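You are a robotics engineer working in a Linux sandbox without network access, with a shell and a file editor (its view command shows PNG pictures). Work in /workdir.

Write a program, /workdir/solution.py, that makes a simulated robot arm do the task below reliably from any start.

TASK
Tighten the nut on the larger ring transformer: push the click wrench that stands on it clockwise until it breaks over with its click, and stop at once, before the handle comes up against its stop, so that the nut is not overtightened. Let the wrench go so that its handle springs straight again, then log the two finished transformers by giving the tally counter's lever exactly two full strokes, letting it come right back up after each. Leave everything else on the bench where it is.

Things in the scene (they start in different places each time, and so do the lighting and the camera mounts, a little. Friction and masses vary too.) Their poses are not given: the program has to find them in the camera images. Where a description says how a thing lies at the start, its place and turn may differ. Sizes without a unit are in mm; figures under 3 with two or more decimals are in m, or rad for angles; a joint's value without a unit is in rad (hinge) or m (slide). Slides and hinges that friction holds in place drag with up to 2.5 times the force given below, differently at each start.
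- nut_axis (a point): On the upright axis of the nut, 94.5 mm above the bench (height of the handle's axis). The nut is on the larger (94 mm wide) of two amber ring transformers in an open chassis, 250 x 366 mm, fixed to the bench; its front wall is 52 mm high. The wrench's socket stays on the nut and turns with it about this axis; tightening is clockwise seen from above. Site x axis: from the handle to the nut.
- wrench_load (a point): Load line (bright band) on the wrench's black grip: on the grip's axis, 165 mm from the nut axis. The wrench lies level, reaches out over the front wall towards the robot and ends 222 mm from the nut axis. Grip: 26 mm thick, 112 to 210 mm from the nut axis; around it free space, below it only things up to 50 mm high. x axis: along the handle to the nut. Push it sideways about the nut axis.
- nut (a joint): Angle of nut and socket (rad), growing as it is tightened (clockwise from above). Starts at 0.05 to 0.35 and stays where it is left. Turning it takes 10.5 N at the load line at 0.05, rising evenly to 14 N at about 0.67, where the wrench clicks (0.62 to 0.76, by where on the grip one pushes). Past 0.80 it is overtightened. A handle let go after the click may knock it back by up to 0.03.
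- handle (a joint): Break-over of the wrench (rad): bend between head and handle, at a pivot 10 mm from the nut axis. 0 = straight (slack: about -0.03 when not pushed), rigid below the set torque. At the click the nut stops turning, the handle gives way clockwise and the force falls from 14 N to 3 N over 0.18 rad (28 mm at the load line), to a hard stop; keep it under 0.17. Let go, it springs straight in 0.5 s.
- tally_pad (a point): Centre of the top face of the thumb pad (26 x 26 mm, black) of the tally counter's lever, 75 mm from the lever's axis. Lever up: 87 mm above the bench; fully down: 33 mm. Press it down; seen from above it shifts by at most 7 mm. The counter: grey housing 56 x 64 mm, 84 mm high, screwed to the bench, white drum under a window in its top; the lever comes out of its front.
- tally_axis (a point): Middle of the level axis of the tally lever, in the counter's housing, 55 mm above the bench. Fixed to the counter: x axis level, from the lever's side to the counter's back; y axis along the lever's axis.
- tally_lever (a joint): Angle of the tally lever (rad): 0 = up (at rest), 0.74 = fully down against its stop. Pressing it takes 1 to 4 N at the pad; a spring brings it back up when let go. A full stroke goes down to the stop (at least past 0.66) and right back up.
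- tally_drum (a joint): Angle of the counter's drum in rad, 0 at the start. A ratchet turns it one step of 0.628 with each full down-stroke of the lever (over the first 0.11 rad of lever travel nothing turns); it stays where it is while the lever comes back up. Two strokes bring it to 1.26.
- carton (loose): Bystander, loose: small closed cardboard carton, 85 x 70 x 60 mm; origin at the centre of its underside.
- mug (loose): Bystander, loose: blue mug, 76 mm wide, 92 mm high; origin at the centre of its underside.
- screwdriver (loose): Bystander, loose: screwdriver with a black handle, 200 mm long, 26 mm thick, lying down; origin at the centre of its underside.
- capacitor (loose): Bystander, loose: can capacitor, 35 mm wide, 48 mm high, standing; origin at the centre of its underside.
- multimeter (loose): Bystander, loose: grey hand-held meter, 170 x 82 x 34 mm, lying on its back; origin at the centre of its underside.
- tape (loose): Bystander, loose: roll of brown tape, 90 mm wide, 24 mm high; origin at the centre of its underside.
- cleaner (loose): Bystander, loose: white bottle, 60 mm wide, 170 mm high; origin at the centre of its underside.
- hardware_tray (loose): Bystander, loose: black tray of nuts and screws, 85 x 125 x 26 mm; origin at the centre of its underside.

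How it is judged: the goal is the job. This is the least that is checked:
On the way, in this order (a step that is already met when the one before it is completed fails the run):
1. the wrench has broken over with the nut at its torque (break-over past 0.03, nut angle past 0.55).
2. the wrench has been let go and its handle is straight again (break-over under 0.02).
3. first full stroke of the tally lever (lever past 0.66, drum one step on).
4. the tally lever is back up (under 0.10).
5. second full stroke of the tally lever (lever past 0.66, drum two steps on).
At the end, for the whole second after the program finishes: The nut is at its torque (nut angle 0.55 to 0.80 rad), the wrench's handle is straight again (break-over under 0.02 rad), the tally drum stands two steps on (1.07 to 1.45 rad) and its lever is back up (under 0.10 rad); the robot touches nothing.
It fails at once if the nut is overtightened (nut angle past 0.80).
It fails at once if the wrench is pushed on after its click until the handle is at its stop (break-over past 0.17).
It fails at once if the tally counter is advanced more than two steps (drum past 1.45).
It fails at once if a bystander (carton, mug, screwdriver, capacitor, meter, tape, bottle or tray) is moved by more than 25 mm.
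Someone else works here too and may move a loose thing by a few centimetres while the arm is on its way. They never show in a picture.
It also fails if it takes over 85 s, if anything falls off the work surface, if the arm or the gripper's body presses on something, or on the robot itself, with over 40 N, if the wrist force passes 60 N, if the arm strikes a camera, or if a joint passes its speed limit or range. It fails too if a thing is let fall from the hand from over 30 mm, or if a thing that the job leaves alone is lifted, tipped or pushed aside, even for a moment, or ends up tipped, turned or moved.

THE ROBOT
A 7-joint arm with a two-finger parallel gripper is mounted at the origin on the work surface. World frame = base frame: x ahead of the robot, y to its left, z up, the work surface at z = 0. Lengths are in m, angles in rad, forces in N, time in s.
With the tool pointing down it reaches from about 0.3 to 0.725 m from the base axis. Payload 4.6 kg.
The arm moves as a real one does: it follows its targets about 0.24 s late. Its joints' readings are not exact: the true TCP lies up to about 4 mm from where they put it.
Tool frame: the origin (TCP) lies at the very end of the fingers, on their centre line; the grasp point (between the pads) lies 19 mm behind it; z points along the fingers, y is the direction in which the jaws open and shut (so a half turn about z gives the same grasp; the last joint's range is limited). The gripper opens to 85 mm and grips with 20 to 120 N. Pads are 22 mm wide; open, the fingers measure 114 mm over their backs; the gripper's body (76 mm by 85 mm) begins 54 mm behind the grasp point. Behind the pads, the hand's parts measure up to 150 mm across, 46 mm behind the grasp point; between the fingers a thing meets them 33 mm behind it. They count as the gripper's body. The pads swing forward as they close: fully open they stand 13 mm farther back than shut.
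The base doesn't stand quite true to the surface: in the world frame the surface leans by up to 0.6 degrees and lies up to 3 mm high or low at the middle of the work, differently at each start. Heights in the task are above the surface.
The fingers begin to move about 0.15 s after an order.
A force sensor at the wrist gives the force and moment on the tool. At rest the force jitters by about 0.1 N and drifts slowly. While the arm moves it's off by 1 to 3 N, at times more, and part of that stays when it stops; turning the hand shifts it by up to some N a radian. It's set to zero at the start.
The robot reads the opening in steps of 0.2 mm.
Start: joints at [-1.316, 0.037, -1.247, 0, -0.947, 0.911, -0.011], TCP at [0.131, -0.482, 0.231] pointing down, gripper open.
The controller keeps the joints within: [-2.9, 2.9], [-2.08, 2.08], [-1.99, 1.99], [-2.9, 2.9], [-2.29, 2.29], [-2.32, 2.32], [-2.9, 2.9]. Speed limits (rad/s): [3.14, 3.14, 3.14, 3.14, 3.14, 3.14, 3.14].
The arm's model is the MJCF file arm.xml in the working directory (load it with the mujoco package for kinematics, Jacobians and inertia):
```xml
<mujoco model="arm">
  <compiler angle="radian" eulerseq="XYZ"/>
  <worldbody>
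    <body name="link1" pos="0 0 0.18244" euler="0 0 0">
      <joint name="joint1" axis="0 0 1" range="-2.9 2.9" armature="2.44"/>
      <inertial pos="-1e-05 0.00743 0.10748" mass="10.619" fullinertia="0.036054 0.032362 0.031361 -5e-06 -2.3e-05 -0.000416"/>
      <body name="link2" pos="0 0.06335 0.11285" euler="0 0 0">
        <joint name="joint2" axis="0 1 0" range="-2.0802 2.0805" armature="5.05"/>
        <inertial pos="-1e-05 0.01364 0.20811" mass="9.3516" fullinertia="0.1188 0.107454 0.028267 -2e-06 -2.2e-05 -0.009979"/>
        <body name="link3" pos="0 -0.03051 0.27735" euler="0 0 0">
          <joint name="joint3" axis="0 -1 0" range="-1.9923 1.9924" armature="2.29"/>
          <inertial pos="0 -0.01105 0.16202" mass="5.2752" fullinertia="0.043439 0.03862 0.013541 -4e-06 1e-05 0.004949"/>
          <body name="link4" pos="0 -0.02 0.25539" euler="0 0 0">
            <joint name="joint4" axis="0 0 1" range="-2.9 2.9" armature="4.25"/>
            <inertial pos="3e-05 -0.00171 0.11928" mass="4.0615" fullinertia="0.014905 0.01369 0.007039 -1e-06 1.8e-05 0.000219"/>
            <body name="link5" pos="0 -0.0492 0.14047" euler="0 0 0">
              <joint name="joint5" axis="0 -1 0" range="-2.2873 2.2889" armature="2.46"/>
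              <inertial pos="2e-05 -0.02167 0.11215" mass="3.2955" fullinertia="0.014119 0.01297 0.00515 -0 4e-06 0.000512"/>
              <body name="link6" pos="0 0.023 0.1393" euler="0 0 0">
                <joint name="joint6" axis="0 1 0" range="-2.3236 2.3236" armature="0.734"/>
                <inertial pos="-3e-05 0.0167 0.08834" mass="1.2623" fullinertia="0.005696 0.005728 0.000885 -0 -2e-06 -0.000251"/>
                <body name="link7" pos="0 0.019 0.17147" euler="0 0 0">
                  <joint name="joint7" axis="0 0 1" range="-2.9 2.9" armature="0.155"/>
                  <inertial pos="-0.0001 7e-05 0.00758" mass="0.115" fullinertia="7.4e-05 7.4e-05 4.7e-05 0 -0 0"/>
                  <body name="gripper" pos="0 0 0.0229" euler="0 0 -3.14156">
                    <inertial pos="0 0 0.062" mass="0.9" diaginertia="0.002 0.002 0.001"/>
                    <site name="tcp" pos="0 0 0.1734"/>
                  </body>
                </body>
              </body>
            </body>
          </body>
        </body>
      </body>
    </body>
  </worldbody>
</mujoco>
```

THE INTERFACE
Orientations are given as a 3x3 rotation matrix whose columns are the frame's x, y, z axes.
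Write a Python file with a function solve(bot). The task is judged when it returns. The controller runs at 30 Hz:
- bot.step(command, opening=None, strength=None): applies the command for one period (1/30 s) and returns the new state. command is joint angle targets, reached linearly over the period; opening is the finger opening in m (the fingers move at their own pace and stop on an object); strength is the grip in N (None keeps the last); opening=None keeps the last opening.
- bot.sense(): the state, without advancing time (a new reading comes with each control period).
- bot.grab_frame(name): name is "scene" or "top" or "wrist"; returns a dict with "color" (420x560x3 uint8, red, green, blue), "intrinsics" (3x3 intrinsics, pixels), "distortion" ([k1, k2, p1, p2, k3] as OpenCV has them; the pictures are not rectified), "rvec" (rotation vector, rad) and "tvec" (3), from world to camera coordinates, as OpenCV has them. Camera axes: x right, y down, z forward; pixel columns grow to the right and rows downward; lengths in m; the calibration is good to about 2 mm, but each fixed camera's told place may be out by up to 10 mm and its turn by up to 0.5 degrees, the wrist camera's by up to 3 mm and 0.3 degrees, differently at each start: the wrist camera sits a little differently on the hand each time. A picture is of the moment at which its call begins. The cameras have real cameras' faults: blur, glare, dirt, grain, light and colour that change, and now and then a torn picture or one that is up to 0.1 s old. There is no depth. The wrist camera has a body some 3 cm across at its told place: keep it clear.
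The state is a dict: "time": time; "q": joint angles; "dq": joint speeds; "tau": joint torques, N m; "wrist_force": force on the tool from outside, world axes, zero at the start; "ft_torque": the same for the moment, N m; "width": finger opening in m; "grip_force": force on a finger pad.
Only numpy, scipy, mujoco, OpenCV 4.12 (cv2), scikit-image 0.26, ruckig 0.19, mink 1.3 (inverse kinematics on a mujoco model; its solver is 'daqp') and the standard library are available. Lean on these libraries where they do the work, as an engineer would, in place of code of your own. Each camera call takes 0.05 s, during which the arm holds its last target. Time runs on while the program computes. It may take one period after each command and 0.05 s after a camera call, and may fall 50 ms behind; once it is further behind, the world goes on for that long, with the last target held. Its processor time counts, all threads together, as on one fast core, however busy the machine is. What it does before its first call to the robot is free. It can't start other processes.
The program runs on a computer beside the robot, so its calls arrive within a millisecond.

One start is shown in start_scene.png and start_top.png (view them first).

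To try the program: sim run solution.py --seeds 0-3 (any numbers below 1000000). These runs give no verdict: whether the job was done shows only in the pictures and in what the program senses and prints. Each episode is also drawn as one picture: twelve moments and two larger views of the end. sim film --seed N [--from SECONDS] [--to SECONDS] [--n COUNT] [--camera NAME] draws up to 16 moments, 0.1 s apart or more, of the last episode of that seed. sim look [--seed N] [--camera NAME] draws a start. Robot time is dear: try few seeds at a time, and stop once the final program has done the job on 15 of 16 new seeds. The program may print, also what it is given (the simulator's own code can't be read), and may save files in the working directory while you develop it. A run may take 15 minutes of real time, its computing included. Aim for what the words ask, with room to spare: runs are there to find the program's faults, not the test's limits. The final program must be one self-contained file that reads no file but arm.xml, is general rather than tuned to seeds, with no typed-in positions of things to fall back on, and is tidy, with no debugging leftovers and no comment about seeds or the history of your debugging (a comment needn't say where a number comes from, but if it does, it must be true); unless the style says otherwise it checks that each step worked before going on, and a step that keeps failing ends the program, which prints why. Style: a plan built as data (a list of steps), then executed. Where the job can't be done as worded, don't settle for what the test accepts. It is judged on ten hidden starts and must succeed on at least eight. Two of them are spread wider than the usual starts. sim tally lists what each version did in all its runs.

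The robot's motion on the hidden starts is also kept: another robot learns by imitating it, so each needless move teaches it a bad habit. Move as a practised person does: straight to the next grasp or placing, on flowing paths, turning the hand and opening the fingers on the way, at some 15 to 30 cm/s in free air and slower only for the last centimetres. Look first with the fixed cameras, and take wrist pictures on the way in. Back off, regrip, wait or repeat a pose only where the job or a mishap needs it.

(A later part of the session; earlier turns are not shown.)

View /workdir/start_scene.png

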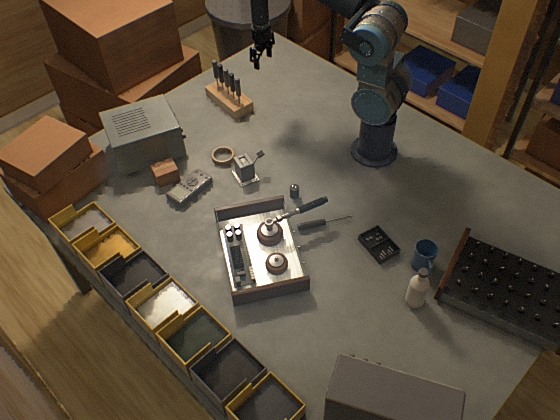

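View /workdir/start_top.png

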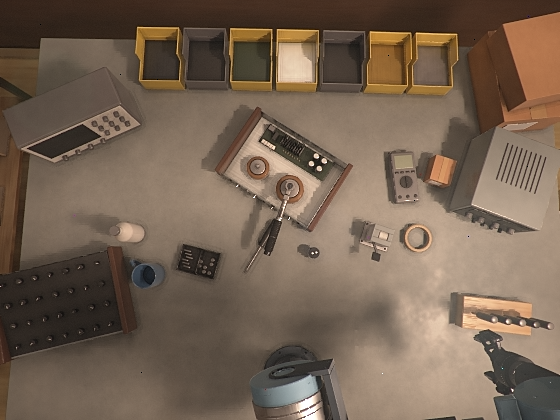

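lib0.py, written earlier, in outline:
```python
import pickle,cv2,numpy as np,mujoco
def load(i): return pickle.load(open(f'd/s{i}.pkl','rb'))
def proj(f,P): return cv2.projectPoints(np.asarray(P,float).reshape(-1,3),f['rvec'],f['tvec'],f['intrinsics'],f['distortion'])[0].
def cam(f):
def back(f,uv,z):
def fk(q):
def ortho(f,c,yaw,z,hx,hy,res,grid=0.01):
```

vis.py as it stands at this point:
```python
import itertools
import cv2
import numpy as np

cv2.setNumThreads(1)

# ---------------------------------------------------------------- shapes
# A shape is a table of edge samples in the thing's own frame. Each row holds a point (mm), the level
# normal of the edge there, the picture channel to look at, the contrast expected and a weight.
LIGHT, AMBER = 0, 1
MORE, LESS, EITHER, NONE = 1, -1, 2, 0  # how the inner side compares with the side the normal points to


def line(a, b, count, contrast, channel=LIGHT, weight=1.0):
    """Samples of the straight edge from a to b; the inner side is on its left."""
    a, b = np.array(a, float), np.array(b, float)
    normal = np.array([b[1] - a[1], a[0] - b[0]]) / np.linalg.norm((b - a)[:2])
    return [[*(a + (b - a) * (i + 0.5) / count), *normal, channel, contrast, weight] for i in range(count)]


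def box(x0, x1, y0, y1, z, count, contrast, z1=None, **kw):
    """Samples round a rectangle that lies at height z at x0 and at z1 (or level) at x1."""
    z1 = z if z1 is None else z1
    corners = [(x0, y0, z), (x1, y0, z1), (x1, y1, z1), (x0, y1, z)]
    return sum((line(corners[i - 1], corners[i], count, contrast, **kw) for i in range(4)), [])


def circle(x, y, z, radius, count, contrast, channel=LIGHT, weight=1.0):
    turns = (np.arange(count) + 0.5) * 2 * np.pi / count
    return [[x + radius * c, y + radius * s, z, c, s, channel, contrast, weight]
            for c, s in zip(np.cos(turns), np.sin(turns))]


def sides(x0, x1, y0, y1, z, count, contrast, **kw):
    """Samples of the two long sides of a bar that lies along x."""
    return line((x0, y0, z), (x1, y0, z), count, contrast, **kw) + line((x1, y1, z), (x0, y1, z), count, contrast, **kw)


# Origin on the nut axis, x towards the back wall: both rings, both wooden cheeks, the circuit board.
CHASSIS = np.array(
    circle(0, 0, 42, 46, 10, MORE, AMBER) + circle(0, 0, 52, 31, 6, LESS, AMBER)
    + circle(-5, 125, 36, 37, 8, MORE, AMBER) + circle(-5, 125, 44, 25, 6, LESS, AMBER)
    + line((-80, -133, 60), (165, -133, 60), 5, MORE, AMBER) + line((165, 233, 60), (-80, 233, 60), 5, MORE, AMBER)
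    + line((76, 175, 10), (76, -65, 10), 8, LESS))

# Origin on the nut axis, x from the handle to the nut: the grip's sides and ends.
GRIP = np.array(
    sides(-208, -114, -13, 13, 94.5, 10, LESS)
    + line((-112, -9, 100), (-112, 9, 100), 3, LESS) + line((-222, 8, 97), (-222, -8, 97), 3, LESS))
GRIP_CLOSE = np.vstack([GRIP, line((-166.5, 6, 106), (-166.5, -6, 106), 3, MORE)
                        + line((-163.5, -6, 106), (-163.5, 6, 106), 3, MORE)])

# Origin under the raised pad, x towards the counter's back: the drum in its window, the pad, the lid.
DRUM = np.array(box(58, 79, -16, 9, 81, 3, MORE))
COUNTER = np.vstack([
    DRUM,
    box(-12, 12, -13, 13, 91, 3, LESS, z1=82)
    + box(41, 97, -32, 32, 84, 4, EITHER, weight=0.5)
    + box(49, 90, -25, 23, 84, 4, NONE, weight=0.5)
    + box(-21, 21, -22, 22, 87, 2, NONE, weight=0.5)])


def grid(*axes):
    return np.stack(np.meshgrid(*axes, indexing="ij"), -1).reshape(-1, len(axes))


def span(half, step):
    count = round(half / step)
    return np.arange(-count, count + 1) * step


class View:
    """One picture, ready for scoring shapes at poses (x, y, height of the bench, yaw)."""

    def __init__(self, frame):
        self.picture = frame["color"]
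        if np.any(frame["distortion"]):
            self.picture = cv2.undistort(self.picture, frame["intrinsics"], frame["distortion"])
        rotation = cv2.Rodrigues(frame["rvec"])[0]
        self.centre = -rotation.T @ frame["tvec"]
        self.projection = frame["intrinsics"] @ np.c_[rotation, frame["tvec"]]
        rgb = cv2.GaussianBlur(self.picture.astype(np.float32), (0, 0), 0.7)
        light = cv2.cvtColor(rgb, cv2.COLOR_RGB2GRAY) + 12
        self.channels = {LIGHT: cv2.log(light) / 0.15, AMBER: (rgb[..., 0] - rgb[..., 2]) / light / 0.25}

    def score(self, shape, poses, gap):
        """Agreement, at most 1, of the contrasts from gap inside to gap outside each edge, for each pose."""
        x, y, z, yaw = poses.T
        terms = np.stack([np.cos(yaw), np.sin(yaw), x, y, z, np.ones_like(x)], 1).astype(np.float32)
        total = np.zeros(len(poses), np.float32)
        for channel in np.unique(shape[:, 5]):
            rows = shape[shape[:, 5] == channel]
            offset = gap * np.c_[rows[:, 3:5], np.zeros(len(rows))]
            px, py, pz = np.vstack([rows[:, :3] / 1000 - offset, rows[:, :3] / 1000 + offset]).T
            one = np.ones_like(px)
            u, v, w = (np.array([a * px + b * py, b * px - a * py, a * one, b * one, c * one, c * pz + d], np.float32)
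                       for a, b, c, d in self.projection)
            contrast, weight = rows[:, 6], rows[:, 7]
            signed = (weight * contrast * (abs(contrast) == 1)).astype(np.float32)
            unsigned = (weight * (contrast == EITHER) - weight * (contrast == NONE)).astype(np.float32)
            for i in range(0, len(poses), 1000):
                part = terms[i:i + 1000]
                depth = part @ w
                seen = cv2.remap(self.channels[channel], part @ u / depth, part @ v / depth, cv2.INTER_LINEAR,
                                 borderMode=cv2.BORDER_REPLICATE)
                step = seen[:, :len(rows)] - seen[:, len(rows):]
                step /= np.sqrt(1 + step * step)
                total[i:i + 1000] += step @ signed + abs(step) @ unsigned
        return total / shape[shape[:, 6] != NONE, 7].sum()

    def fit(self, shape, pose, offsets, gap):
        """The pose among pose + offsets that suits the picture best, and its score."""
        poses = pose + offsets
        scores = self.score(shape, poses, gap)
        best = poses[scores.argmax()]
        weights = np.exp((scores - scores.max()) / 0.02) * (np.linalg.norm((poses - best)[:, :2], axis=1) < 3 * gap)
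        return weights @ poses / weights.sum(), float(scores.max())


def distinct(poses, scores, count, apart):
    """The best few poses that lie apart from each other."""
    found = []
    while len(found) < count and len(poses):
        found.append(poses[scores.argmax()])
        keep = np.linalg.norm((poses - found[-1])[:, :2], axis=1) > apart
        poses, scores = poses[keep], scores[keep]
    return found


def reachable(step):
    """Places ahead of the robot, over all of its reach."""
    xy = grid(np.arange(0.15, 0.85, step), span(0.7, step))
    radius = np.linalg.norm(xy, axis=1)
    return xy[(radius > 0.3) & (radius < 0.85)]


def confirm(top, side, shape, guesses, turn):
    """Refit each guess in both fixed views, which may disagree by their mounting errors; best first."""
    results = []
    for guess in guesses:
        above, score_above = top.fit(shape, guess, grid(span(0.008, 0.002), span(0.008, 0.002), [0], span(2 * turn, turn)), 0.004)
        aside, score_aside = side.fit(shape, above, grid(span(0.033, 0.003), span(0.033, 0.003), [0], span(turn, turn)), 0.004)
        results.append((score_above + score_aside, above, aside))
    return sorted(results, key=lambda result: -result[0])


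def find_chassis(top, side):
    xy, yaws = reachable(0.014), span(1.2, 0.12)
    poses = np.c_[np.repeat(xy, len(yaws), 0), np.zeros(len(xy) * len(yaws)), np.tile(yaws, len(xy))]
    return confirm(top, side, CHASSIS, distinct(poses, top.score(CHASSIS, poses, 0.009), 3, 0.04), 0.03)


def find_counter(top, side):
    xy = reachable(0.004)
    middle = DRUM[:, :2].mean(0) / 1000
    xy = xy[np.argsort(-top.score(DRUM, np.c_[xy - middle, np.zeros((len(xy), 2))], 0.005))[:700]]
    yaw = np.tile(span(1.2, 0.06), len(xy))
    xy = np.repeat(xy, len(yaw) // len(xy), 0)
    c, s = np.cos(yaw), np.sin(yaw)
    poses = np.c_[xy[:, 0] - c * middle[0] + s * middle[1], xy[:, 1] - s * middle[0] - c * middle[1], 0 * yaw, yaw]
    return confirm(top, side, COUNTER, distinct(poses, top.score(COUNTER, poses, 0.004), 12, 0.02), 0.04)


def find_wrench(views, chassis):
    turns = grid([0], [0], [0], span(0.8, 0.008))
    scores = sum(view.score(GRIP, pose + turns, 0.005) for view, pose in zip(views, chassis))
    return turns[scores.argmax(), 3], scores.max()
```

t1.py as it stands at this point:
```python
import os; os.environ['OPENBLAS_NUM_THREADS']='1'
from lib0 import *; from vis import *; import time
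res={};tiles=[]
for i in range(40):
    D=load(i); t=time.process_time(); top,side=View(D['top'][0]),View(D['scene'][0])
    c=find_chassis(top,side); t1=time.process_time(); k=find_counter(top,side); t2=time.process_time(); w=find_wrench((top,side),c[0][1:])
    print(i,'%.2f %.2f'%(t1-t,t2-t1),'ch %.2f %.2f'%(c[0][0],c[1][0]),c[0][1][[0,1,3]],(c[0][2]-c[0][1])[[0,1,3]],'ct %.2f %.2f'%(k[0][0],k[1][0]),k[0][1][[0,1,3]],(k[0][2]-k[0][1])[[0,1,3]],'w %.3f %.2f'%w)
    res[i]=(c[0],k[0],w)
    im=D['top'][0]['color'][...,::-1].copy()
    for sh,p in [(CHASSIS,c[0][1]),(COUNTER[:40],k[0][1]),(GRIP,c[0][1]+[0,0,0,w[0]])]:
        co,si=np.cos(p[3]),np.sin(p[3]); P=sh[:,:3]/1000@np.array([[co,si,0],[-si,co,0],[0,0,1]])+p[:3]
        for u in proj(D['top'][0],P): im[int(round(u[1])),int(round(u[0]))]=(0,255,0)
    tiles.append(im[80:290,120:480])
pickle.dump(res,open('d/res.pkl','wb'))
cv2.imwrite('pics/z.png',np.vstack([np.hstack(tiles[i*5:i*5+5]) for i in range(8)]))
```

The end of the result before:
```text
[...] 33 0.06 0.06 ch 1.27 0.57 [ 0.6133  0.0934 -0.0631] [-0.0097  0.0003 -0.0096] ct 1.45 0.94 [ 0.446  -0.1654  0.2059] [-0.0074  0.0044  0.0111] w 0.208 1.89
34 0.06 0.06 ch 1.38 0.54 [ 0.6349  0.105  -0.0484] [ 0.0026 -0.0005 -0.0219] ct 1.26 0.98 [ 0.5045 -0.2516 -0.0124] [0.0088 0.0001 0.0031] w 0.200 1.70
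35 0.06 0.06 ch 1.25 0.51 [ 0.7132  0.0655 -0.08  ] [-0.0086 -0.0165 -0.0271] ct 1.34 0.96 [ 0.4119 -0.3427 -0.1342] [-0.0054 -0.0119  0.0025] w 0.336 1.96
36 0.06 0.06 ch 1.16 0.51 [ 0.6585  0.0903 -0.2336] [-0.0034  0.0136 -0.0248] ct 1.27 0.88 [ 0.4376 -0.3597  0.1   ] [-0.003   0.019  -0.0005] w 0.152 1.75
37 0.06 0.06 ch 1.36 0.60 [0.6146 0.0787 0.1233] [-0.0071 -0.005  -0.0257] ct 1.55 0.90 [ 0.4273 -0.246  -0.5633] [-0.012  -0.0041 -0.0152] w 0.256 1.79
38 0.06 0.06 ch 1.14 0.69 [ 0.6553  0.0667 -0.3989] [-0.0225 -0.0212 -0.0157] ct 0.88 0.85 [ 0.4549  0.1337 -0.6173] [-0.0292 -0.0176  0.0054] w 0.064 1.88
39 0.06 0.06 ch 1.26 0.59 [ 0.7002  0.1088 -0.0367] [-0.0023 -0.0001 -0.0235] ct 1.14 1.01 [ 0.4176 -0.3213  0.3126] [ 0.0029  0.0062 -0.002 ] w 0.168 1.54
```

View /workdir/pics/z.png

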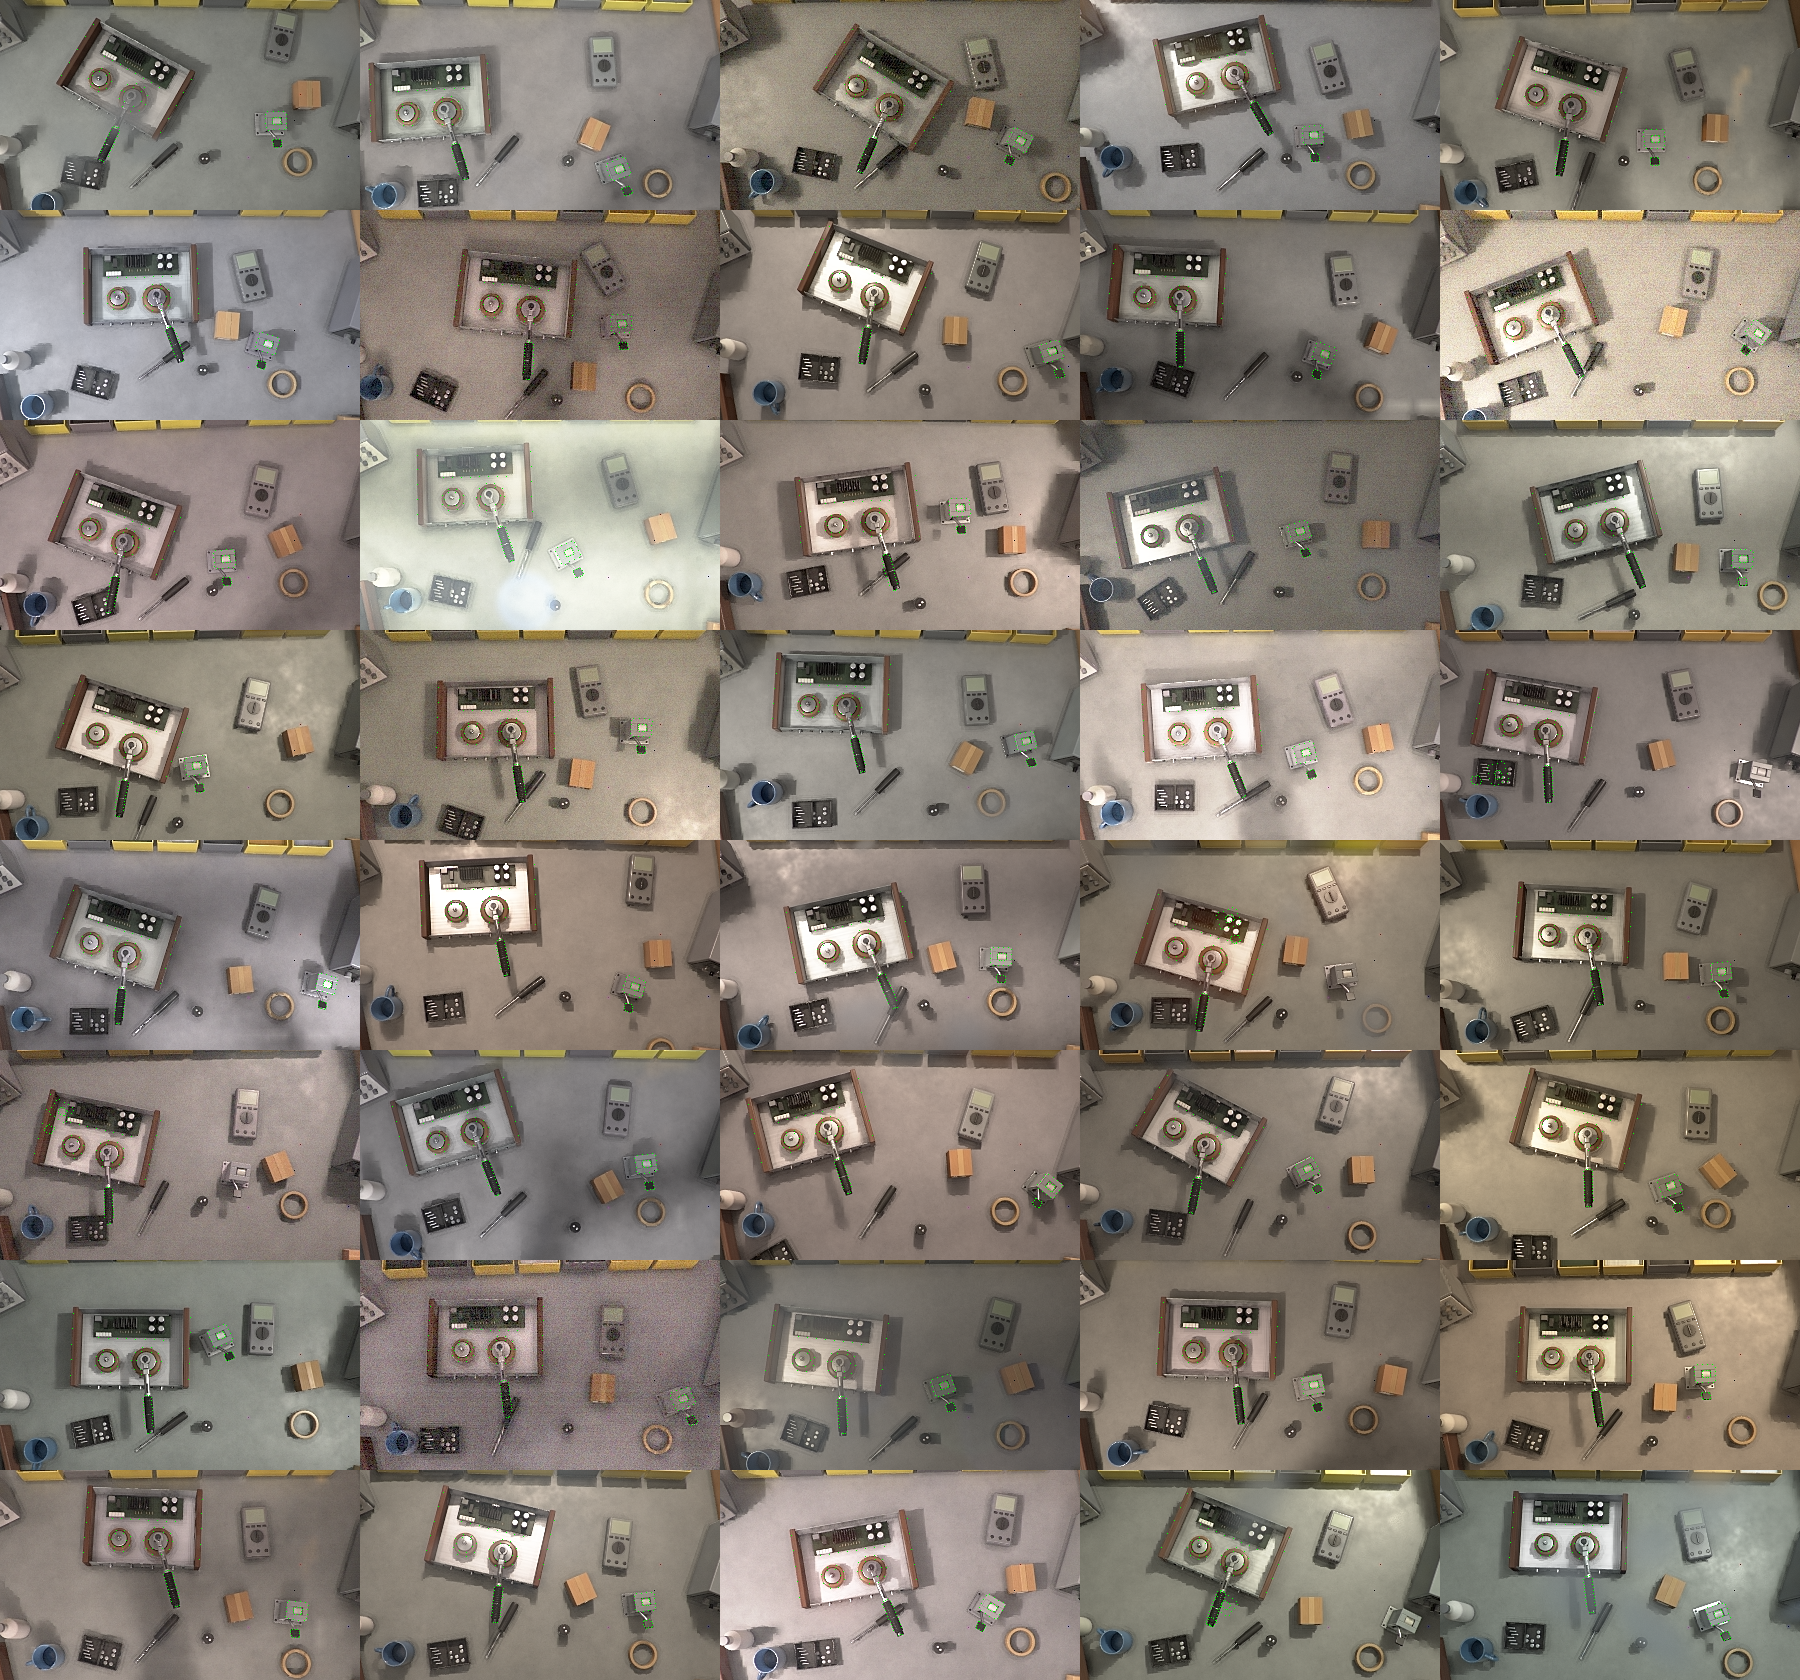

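```bash
cd /workdir; python - <<'E'
from lib0 import *
res=pickle.load(open('d/res.pkl','rb'))
man={19:(1755-1440+120,772-630+80),23:(1345-1080+120,976-840+80),25:(237+120,1172-1050+80),38:(1405-1080+120,1620-1470+80)}
rows=[]
for i in [19,23,25,38,39,31,34,21]:
    D=load(i)
    if i in man: P=back(D['top'][0],man[i],.08)
    else: p=res[i][1][1]; P=np.array([p[0]+.06*np.cos(p[3]),p[1]+.06*np.sin(p[3]),.08])
    print(i,P)
    rows.append(np.hstack([cv2.resize(cv2.getRectSubPix(D[n][0]['color'],(64,64),tuple(map(float,proj(D[n][0],P-[0,0,.02])[0]))),None,fx=6,fy=6,interpolation=cv2.INTER_CUBIC) for n in ['top','scene']]))
cv2.imwrite('pics/z.png',np.vstack([np.hstack(rows[i*2:i*2+2]) for i in range(4)])[...,::-1])
# mean rectified pictures
acc=[]
for n,j in (('top',1),('scene',2)):
  for z in (.003,.084):
    acc.append(np.mean([ortho(load(i)[n][0],res[i][1][j],res[i][1][j][3],z,(-.03,.12),(-.06,.06),.0003) for i in range(40) if i not in man],0))
a=np.clip((np.hstack(acc)-60)*2,0,255)
acc=[np.mean([ortho(load(i)[n][0],res[i][0][j],res[i][0][j][3],.05,(-.11,.2),(-.16,.26),.000525) for i in range(40)],0) for n,j in (('top',1),('scene',2))]
cv2.imwrite('pics/z2.png',np.vstack([a[:,:1600],np.hstack(acc)[:,:1600]]))
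E
```

View /workdir/pics/z.png

View /workdir/pics/z2.png

```text
19 [ 0.4915 -0.4248  0.08  ]
23 [ 0.4989 -0.247   0.08  ]
25 [ 0.5071 -0.1867  0.08  ]
38 [ 0.4685 -0.4692  0.08  ]
39 [ 0.4746 -0.3029  0.08  ]
31 [ 0.4881 -0.4174  0.08  ]
34 [ 0.5645 -0.2523  0.08  ]
21 [ 0.4521 -0.3046  0.08  ]
[ WARN:0@16.657] global loadsave.cpp:1063 imwrite_ Unsupported depth image for selected encoder is fallbacked to CV_8U.
```

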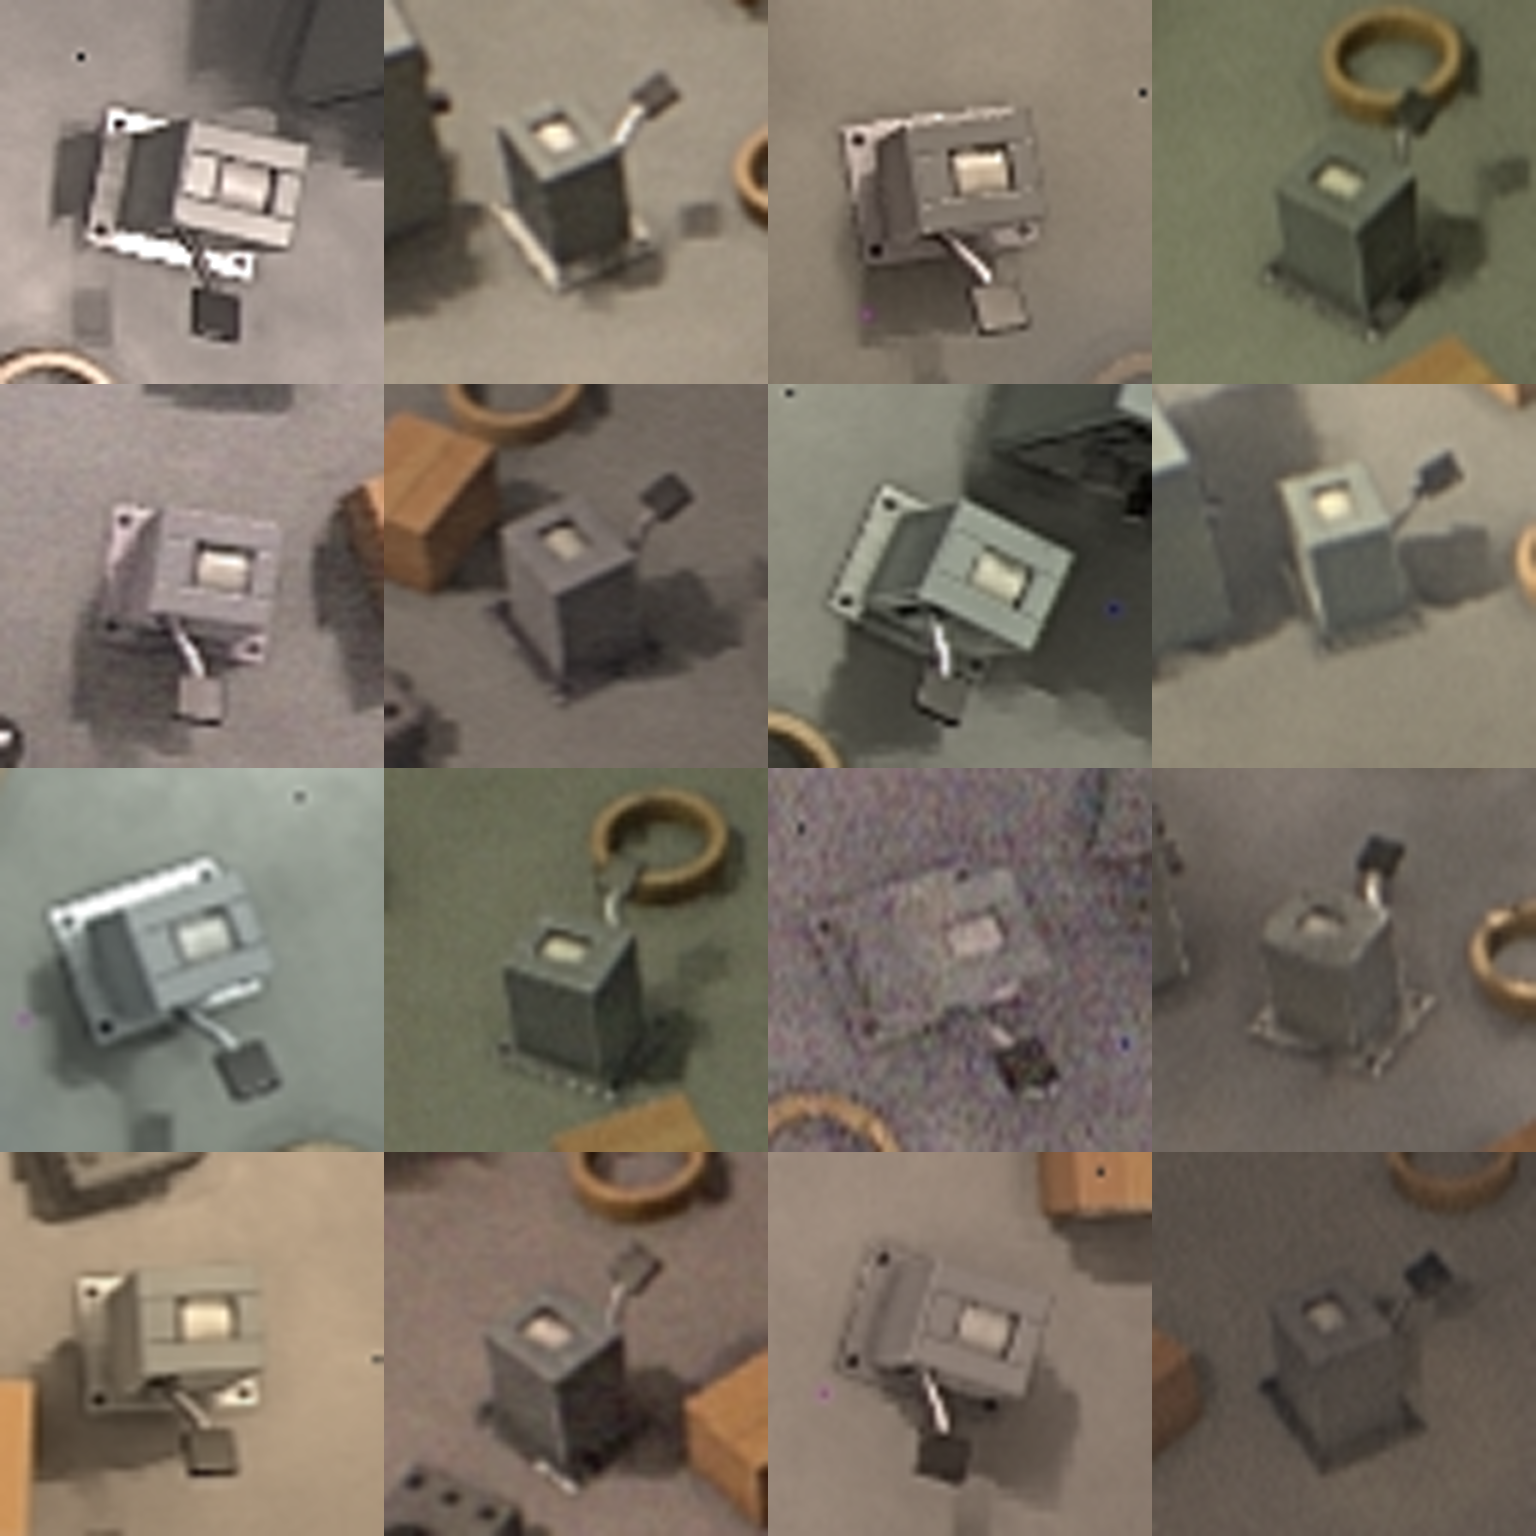

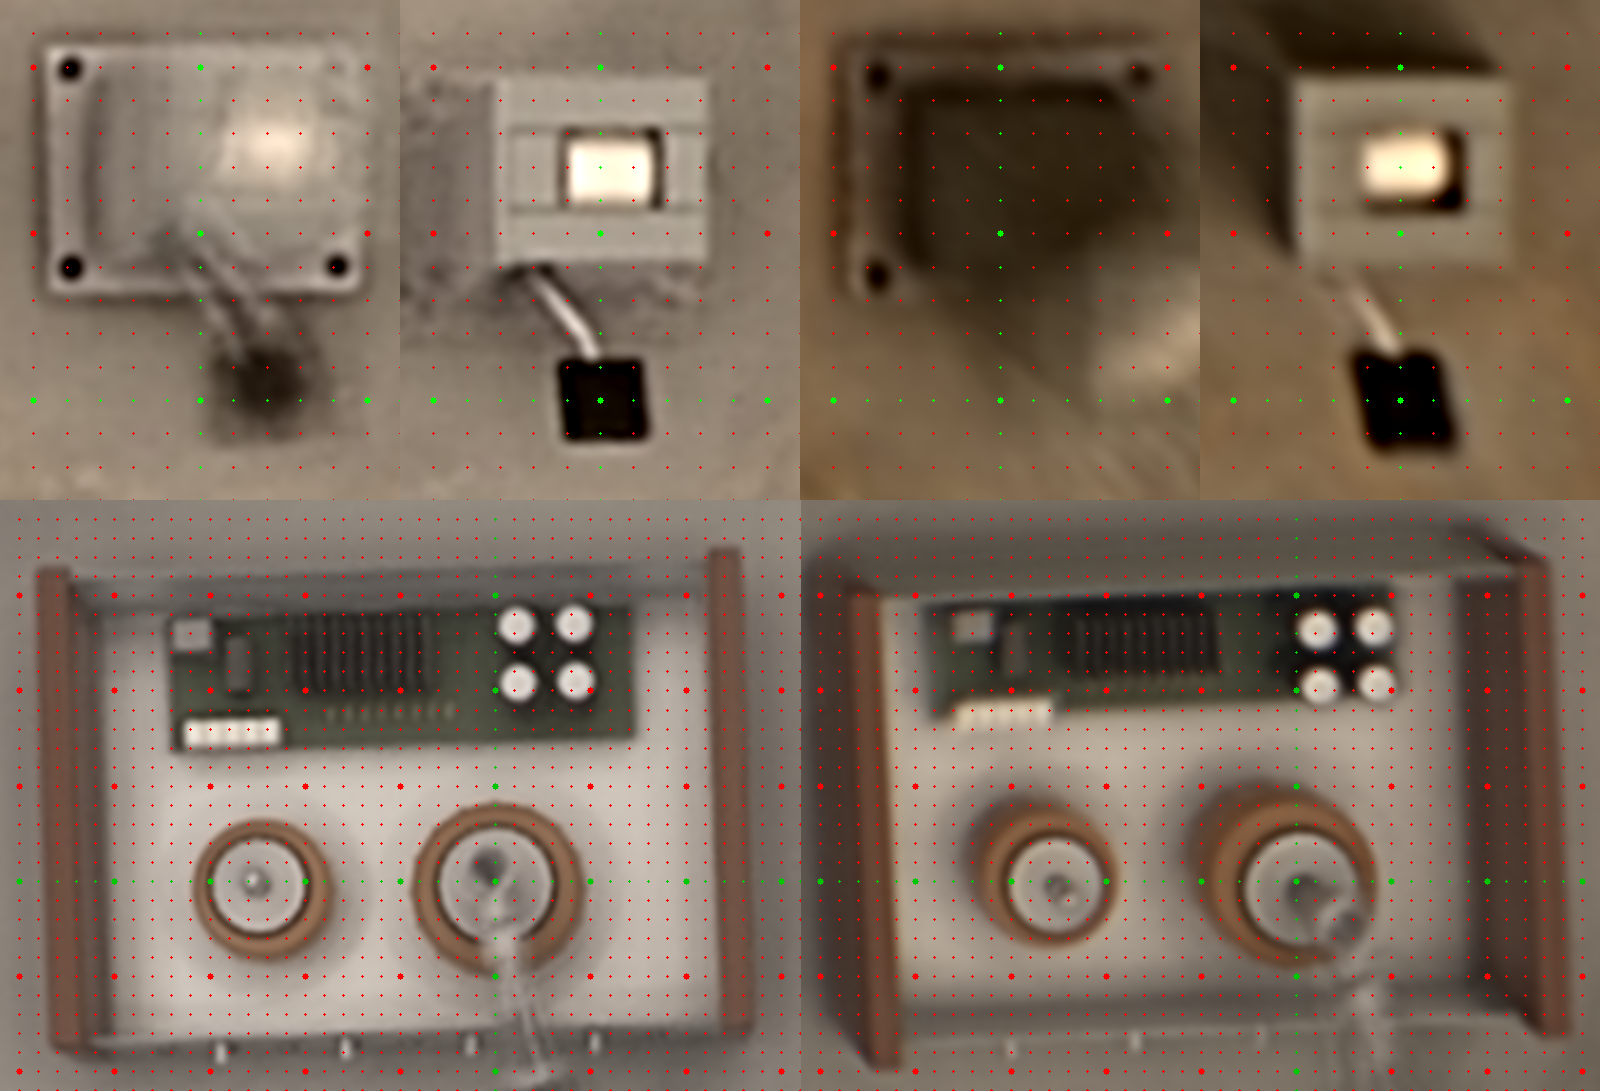

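```bash
cd /workdir; python - <<'E'
s=open('vis.py').read()
a=s.index('# Origin on the nut axis, x towards the back'); b=s.index('# Origin on the nut axis, x from the handle')
s=s[:a]+'''# Origin on the nut axis, x towards the back wall: both rings, both wooden cheeks, the circuit board, its cans.
CHASSIS = np.array(
    circle(0, 0, 42, 46, 8, MORE, AMBER, 0.5) + circle(0, 0, 51, 31, 8, LESS, AMBER)
    + circle(0, 125, 36, 37, 8, MORE, AMBER, 0.5) + circle(0, 125, 46, 25, 8, LESS, AMBER)
    + sides(-80, 165, -133, -117, 65, 4, MORE, channel=AMBER) + sides(-80, 165, 217, 233, 65, 4, MORE, channel=AMBER)
    + line((80, 170, 10), (80, -70, 10), 6, LESS)
    + sum((circle(x, y, 50, 9.5, 4, MORE, weight=0.5) for x in (105, 135) for y in (-15, -45)), []))

'''+s[b:]
open('vis.py','w').write(s)
E
cat > t2.py <<'E'
import os; os.environ['OPENBLAS_NUM_THREADS']='1'
from lib0 import *; from vis import *; import time
from scipy.optimize import minimize
G=dict(drum=box(58,80,-16,10,81,3,MORE),
 drumfar=box(54,84,-20,14,83,3,MORE),
 pad=box(-12,12,-13,13,91,3,LESS,z1=82), padE=box(-12,12,-13,13,91,3,EITHER,z1=82),
 lid=box(41,97,-32,32,84,4,EITHER), lidflat=box(49,90,-26,23,84,4,NONE), around=box(-21,21,-22,22,87,2,NONE),
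 padflat=box(-4,4,-4,4,87,1,NONE),drumflat=box(65,73,-8,2,81,1,NONE),
 screws=sum((circle(x,y,4,4,4,LESS) for x in (40,99) for y in (-40,40)),[]),
 plate=box(33,106,-46,46,2,3,EITHER), foot=box(41,97,-32,32,4,3,LESS),
 wall=box(41,97,-32,32,45,3,NONE),
 rod=line((15,-2,80),(36,9,68),3,MORE)+line((36,17,68),(15,6,80),3,MORE),
 grey=box(41,97,-32,32,84,2,NONE,channel=AMBER)+box(58,80,-16,10,81,1,NONE,channel=AMBER))
G={k:np.array(v) for k,v in G.items()}
def feats(v,poses):
    out=[]
    for k,g in G.items():
        if g[0,6]==NONE: g=g.copy(); g[:,6]=EITHER; out.append(-v.score(g,poses,.004))
        else: out.append(v.score(g,poses,.004))
    return np.array(out).T
res=pickle.load(open('d/res.pkl','rb'))
man={19:(.4915,-.4248),23:(.4989,-.247),25:(.5071,-.1867),38:(.4685,-.4692)}
w=np.array([1,.3,.7,.3,.6,.6,.3,.1,.1,.6,.3,.2,.1,.3,.2])
V={i:(View(load(i)['top'][0]),View(load(i)['scene'][0])) for i in range(40)}
def shape(w):
    o=[]
    for g,x in zip(G.values(),w): g=g.copy(); g[:,7]=x/len(g); o.append(g)
    return np.vstack(o)
def around(xy,yaws):
    yaw=np.tile(yaws,len(xy)); xy=np.repeat(xy,len(yaws),0); c,s=np.cos(yaw),np.sin(yaw)
    return np.c_[xy[:,0]-c*.069-s*.003,xy[:,1]-s*.069+c*.003,0*yaw,yaw]
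truth={}
for it in range(2):
  S=shape(w); data=[]
  for i in range(40):
    p=res[i][1][1]; c=np.array(man.get(i,(p[0]+.069*np.cos(p[3]),p[1]+.069*np.sin(p[3]))))
    for j,v in enumerate(V[i]):
        P=around(c+grid(span(.036,.002),span(.036,.002)),span(.9,.05)); sc=v.score(S,P,.004); pos=P[sc.argmax()]; truth[i,j]=pos
        xy=reachable(.004); xy=xy[np.linalg.norm(xy-c,axis=1)>.05]
        xy=xy[np.argsort(-v.score(np.vstack([G['drum'],G['lidflat']*[1,1,1,1,1,1,1,.4]]),np.c_[xy-[.069,-.003],np.zeros((len(xy),2))],.005))[:1500]]
        P=around(xy,span(1.2,.06)); neg=distinct(P,v.score(S,P,.004),30,.015)
        neg=[v.fit(S,n,grid(span(.004,.002),span(.004,.002),[0],span(.04,.04)),.004)[0] for n in neg]
        data.append(feats(v,np.array([pos]+neg)))
  X=np.array(data)
  def loss(w):
    s=X@w*6; return np.mean(np.log(np.exp(s-s[:,:1]).sum(1)))+.02*(w@w)
  w=minimize(loss,w,bounds=[(0.001,None)]*len(w)).x
  s=X@w; print(dict(zip(G,w.round(2).tolist()))); print(np.sort(s[:,0]-s[:,1:].max(1)).round(2)[:20], s[:,0].mean()); print(X[::2,0].mean(0),X[1::2,0].mean(0),X[:,1:].mean((0,1)),sep='\n')
pickle.dump(truth,open('d/truth.pkl','wb'))
print(np.array([truth[i,0]-truth[i,1] for i in range(40)]).round(3)[:,[0,1,3]].T)
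E
python t2.py
```

```text
{'drum': 0.65, 'drumfar': 0.0, 'pad': 0.49, 'padE': 0.79, 'lid': 0.68, 'lidflat': 1.22, 'around': 0.64, 'padflat': 0.53, 'drumflat': 0.0, 'screws': 0.94, 'plate': 0.27, 'foot': 0.38, 'wall': 0.47, 'rod': 0.4, 'grey': 0.44}
[0.24 0.3  0.42 0.44 0.45 0.5  0.54 0.54 0.55 0.55 0.55 0.6  0.61 0.63 0.65 0.69 0.73 0.74 0.74 0.8 ] 1.865769299869403
[ 0.6925 -0.3142  0.8325  0.9097  0.629  -0.2015 -0.2456 -0.2896 -0.4817  0.5922  0.5196 -0.0197 -0.4362  0.3706 -0.0938]
[ 0.7128 -0.173   0.8652  0.8779  0.6423 -0.2379 -0.4128 -0.3829 -0.655   0.3132  0.5174  0.1411 -0.2976  0.3399 -0.1128]
[ 0.5645  0.4273  0.5326  0.6474  0.5342 -0.4855 -0.4435 -0.5146 -0.3496  0.1698  0.4738  0.0954 -0.4921  0.1965 -0.159 ]
{'drum': 0.98, 'drumfar': 0.0, 'pad': 0.44, 'padE': 0.82, 'lid': 0.95, 'lidflat': 1.18, 'around': 0.52, 'padflat': 0.34, 'drumflat': 0.0, 'screws': 0.77, 'plate': 0.46, 'foot': 0.38, 'wall': 0.48, 'rod': 0.36, 'grey': 0.35}
[0.21 0.32 0.34 0.34 0.44 0.48 0.52 0.54 0.55 0.63 0.64 0.66 0.67 0.68 0.72 0.72 0.74 0.75 0.75 0.78] 2.3906385754391453
[ 0.6819 -0.3097  0.8295  0.9119  0.6269 -0.1954 -0.2454 -0.2659 -0.4866  0.5889  0.5149 -0.0142 -0.4327  0.3743 -0.0938]
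[ 0.6859 -0.1865  0.8576  0.878   0.6418 -0.2174 -0.4101 -0.3915 -0.6745  0.3273  0.5229  0.1399 -0.2911  0.333  -0.1158]
[ 0.3859  0.2558  0.4512  0.6058  0.3999 -0.3259 -0.3666 -0.3604 -0.3136  0.2285  0.4232  0.1269 -0.3636  0.2036 -0.107 ]
[[ 0.01  -0.02   0.004 -0.006  0.008 -0.005 -0.012  0.012 -0.014  0.008 -0.004 -0.008 -0.008  0.014 -0.006 -0.002 -0.016 -0.024 -0.008  0.015  0.006
   0.003  0.006  0.    -0.014  0.    -0.024 -0.006  0.006 -0.006 -0.008  0.008  0.016  0.008 -0.008  0.006  0.004  0.008  0.026 -0.003]
 [-0.003  0.004 -0.02  -0.011  0.017  0.019  0.    -0.012  0.    -0.008 -0.011  0.012  0.01   0.006 -0.014 -0.017 -0.03   0.006 -0.014  0.01  -0.008
   0.001 -0.012 -0.014  0.008 -0.004 -0.009 -0.025 -0.006  0.004 -0.002  0.014  0.024 -0.004  0.     0.012 -0.02   0.     0.026 -0.001]
 [ 0.05   0.     0.     0.05  -0.05  -0.05   0.     0.     0.     0.     0.05   0.     0.     0.     0.     0.05   0.     0.     0.     0.35   0.
   0.05   0.     0.     0.     0.    -0.05   0.05   0.     0.     0.     0.     0.     0.     0.     0.     0.     0.1    0.    -0.05 ]]
```

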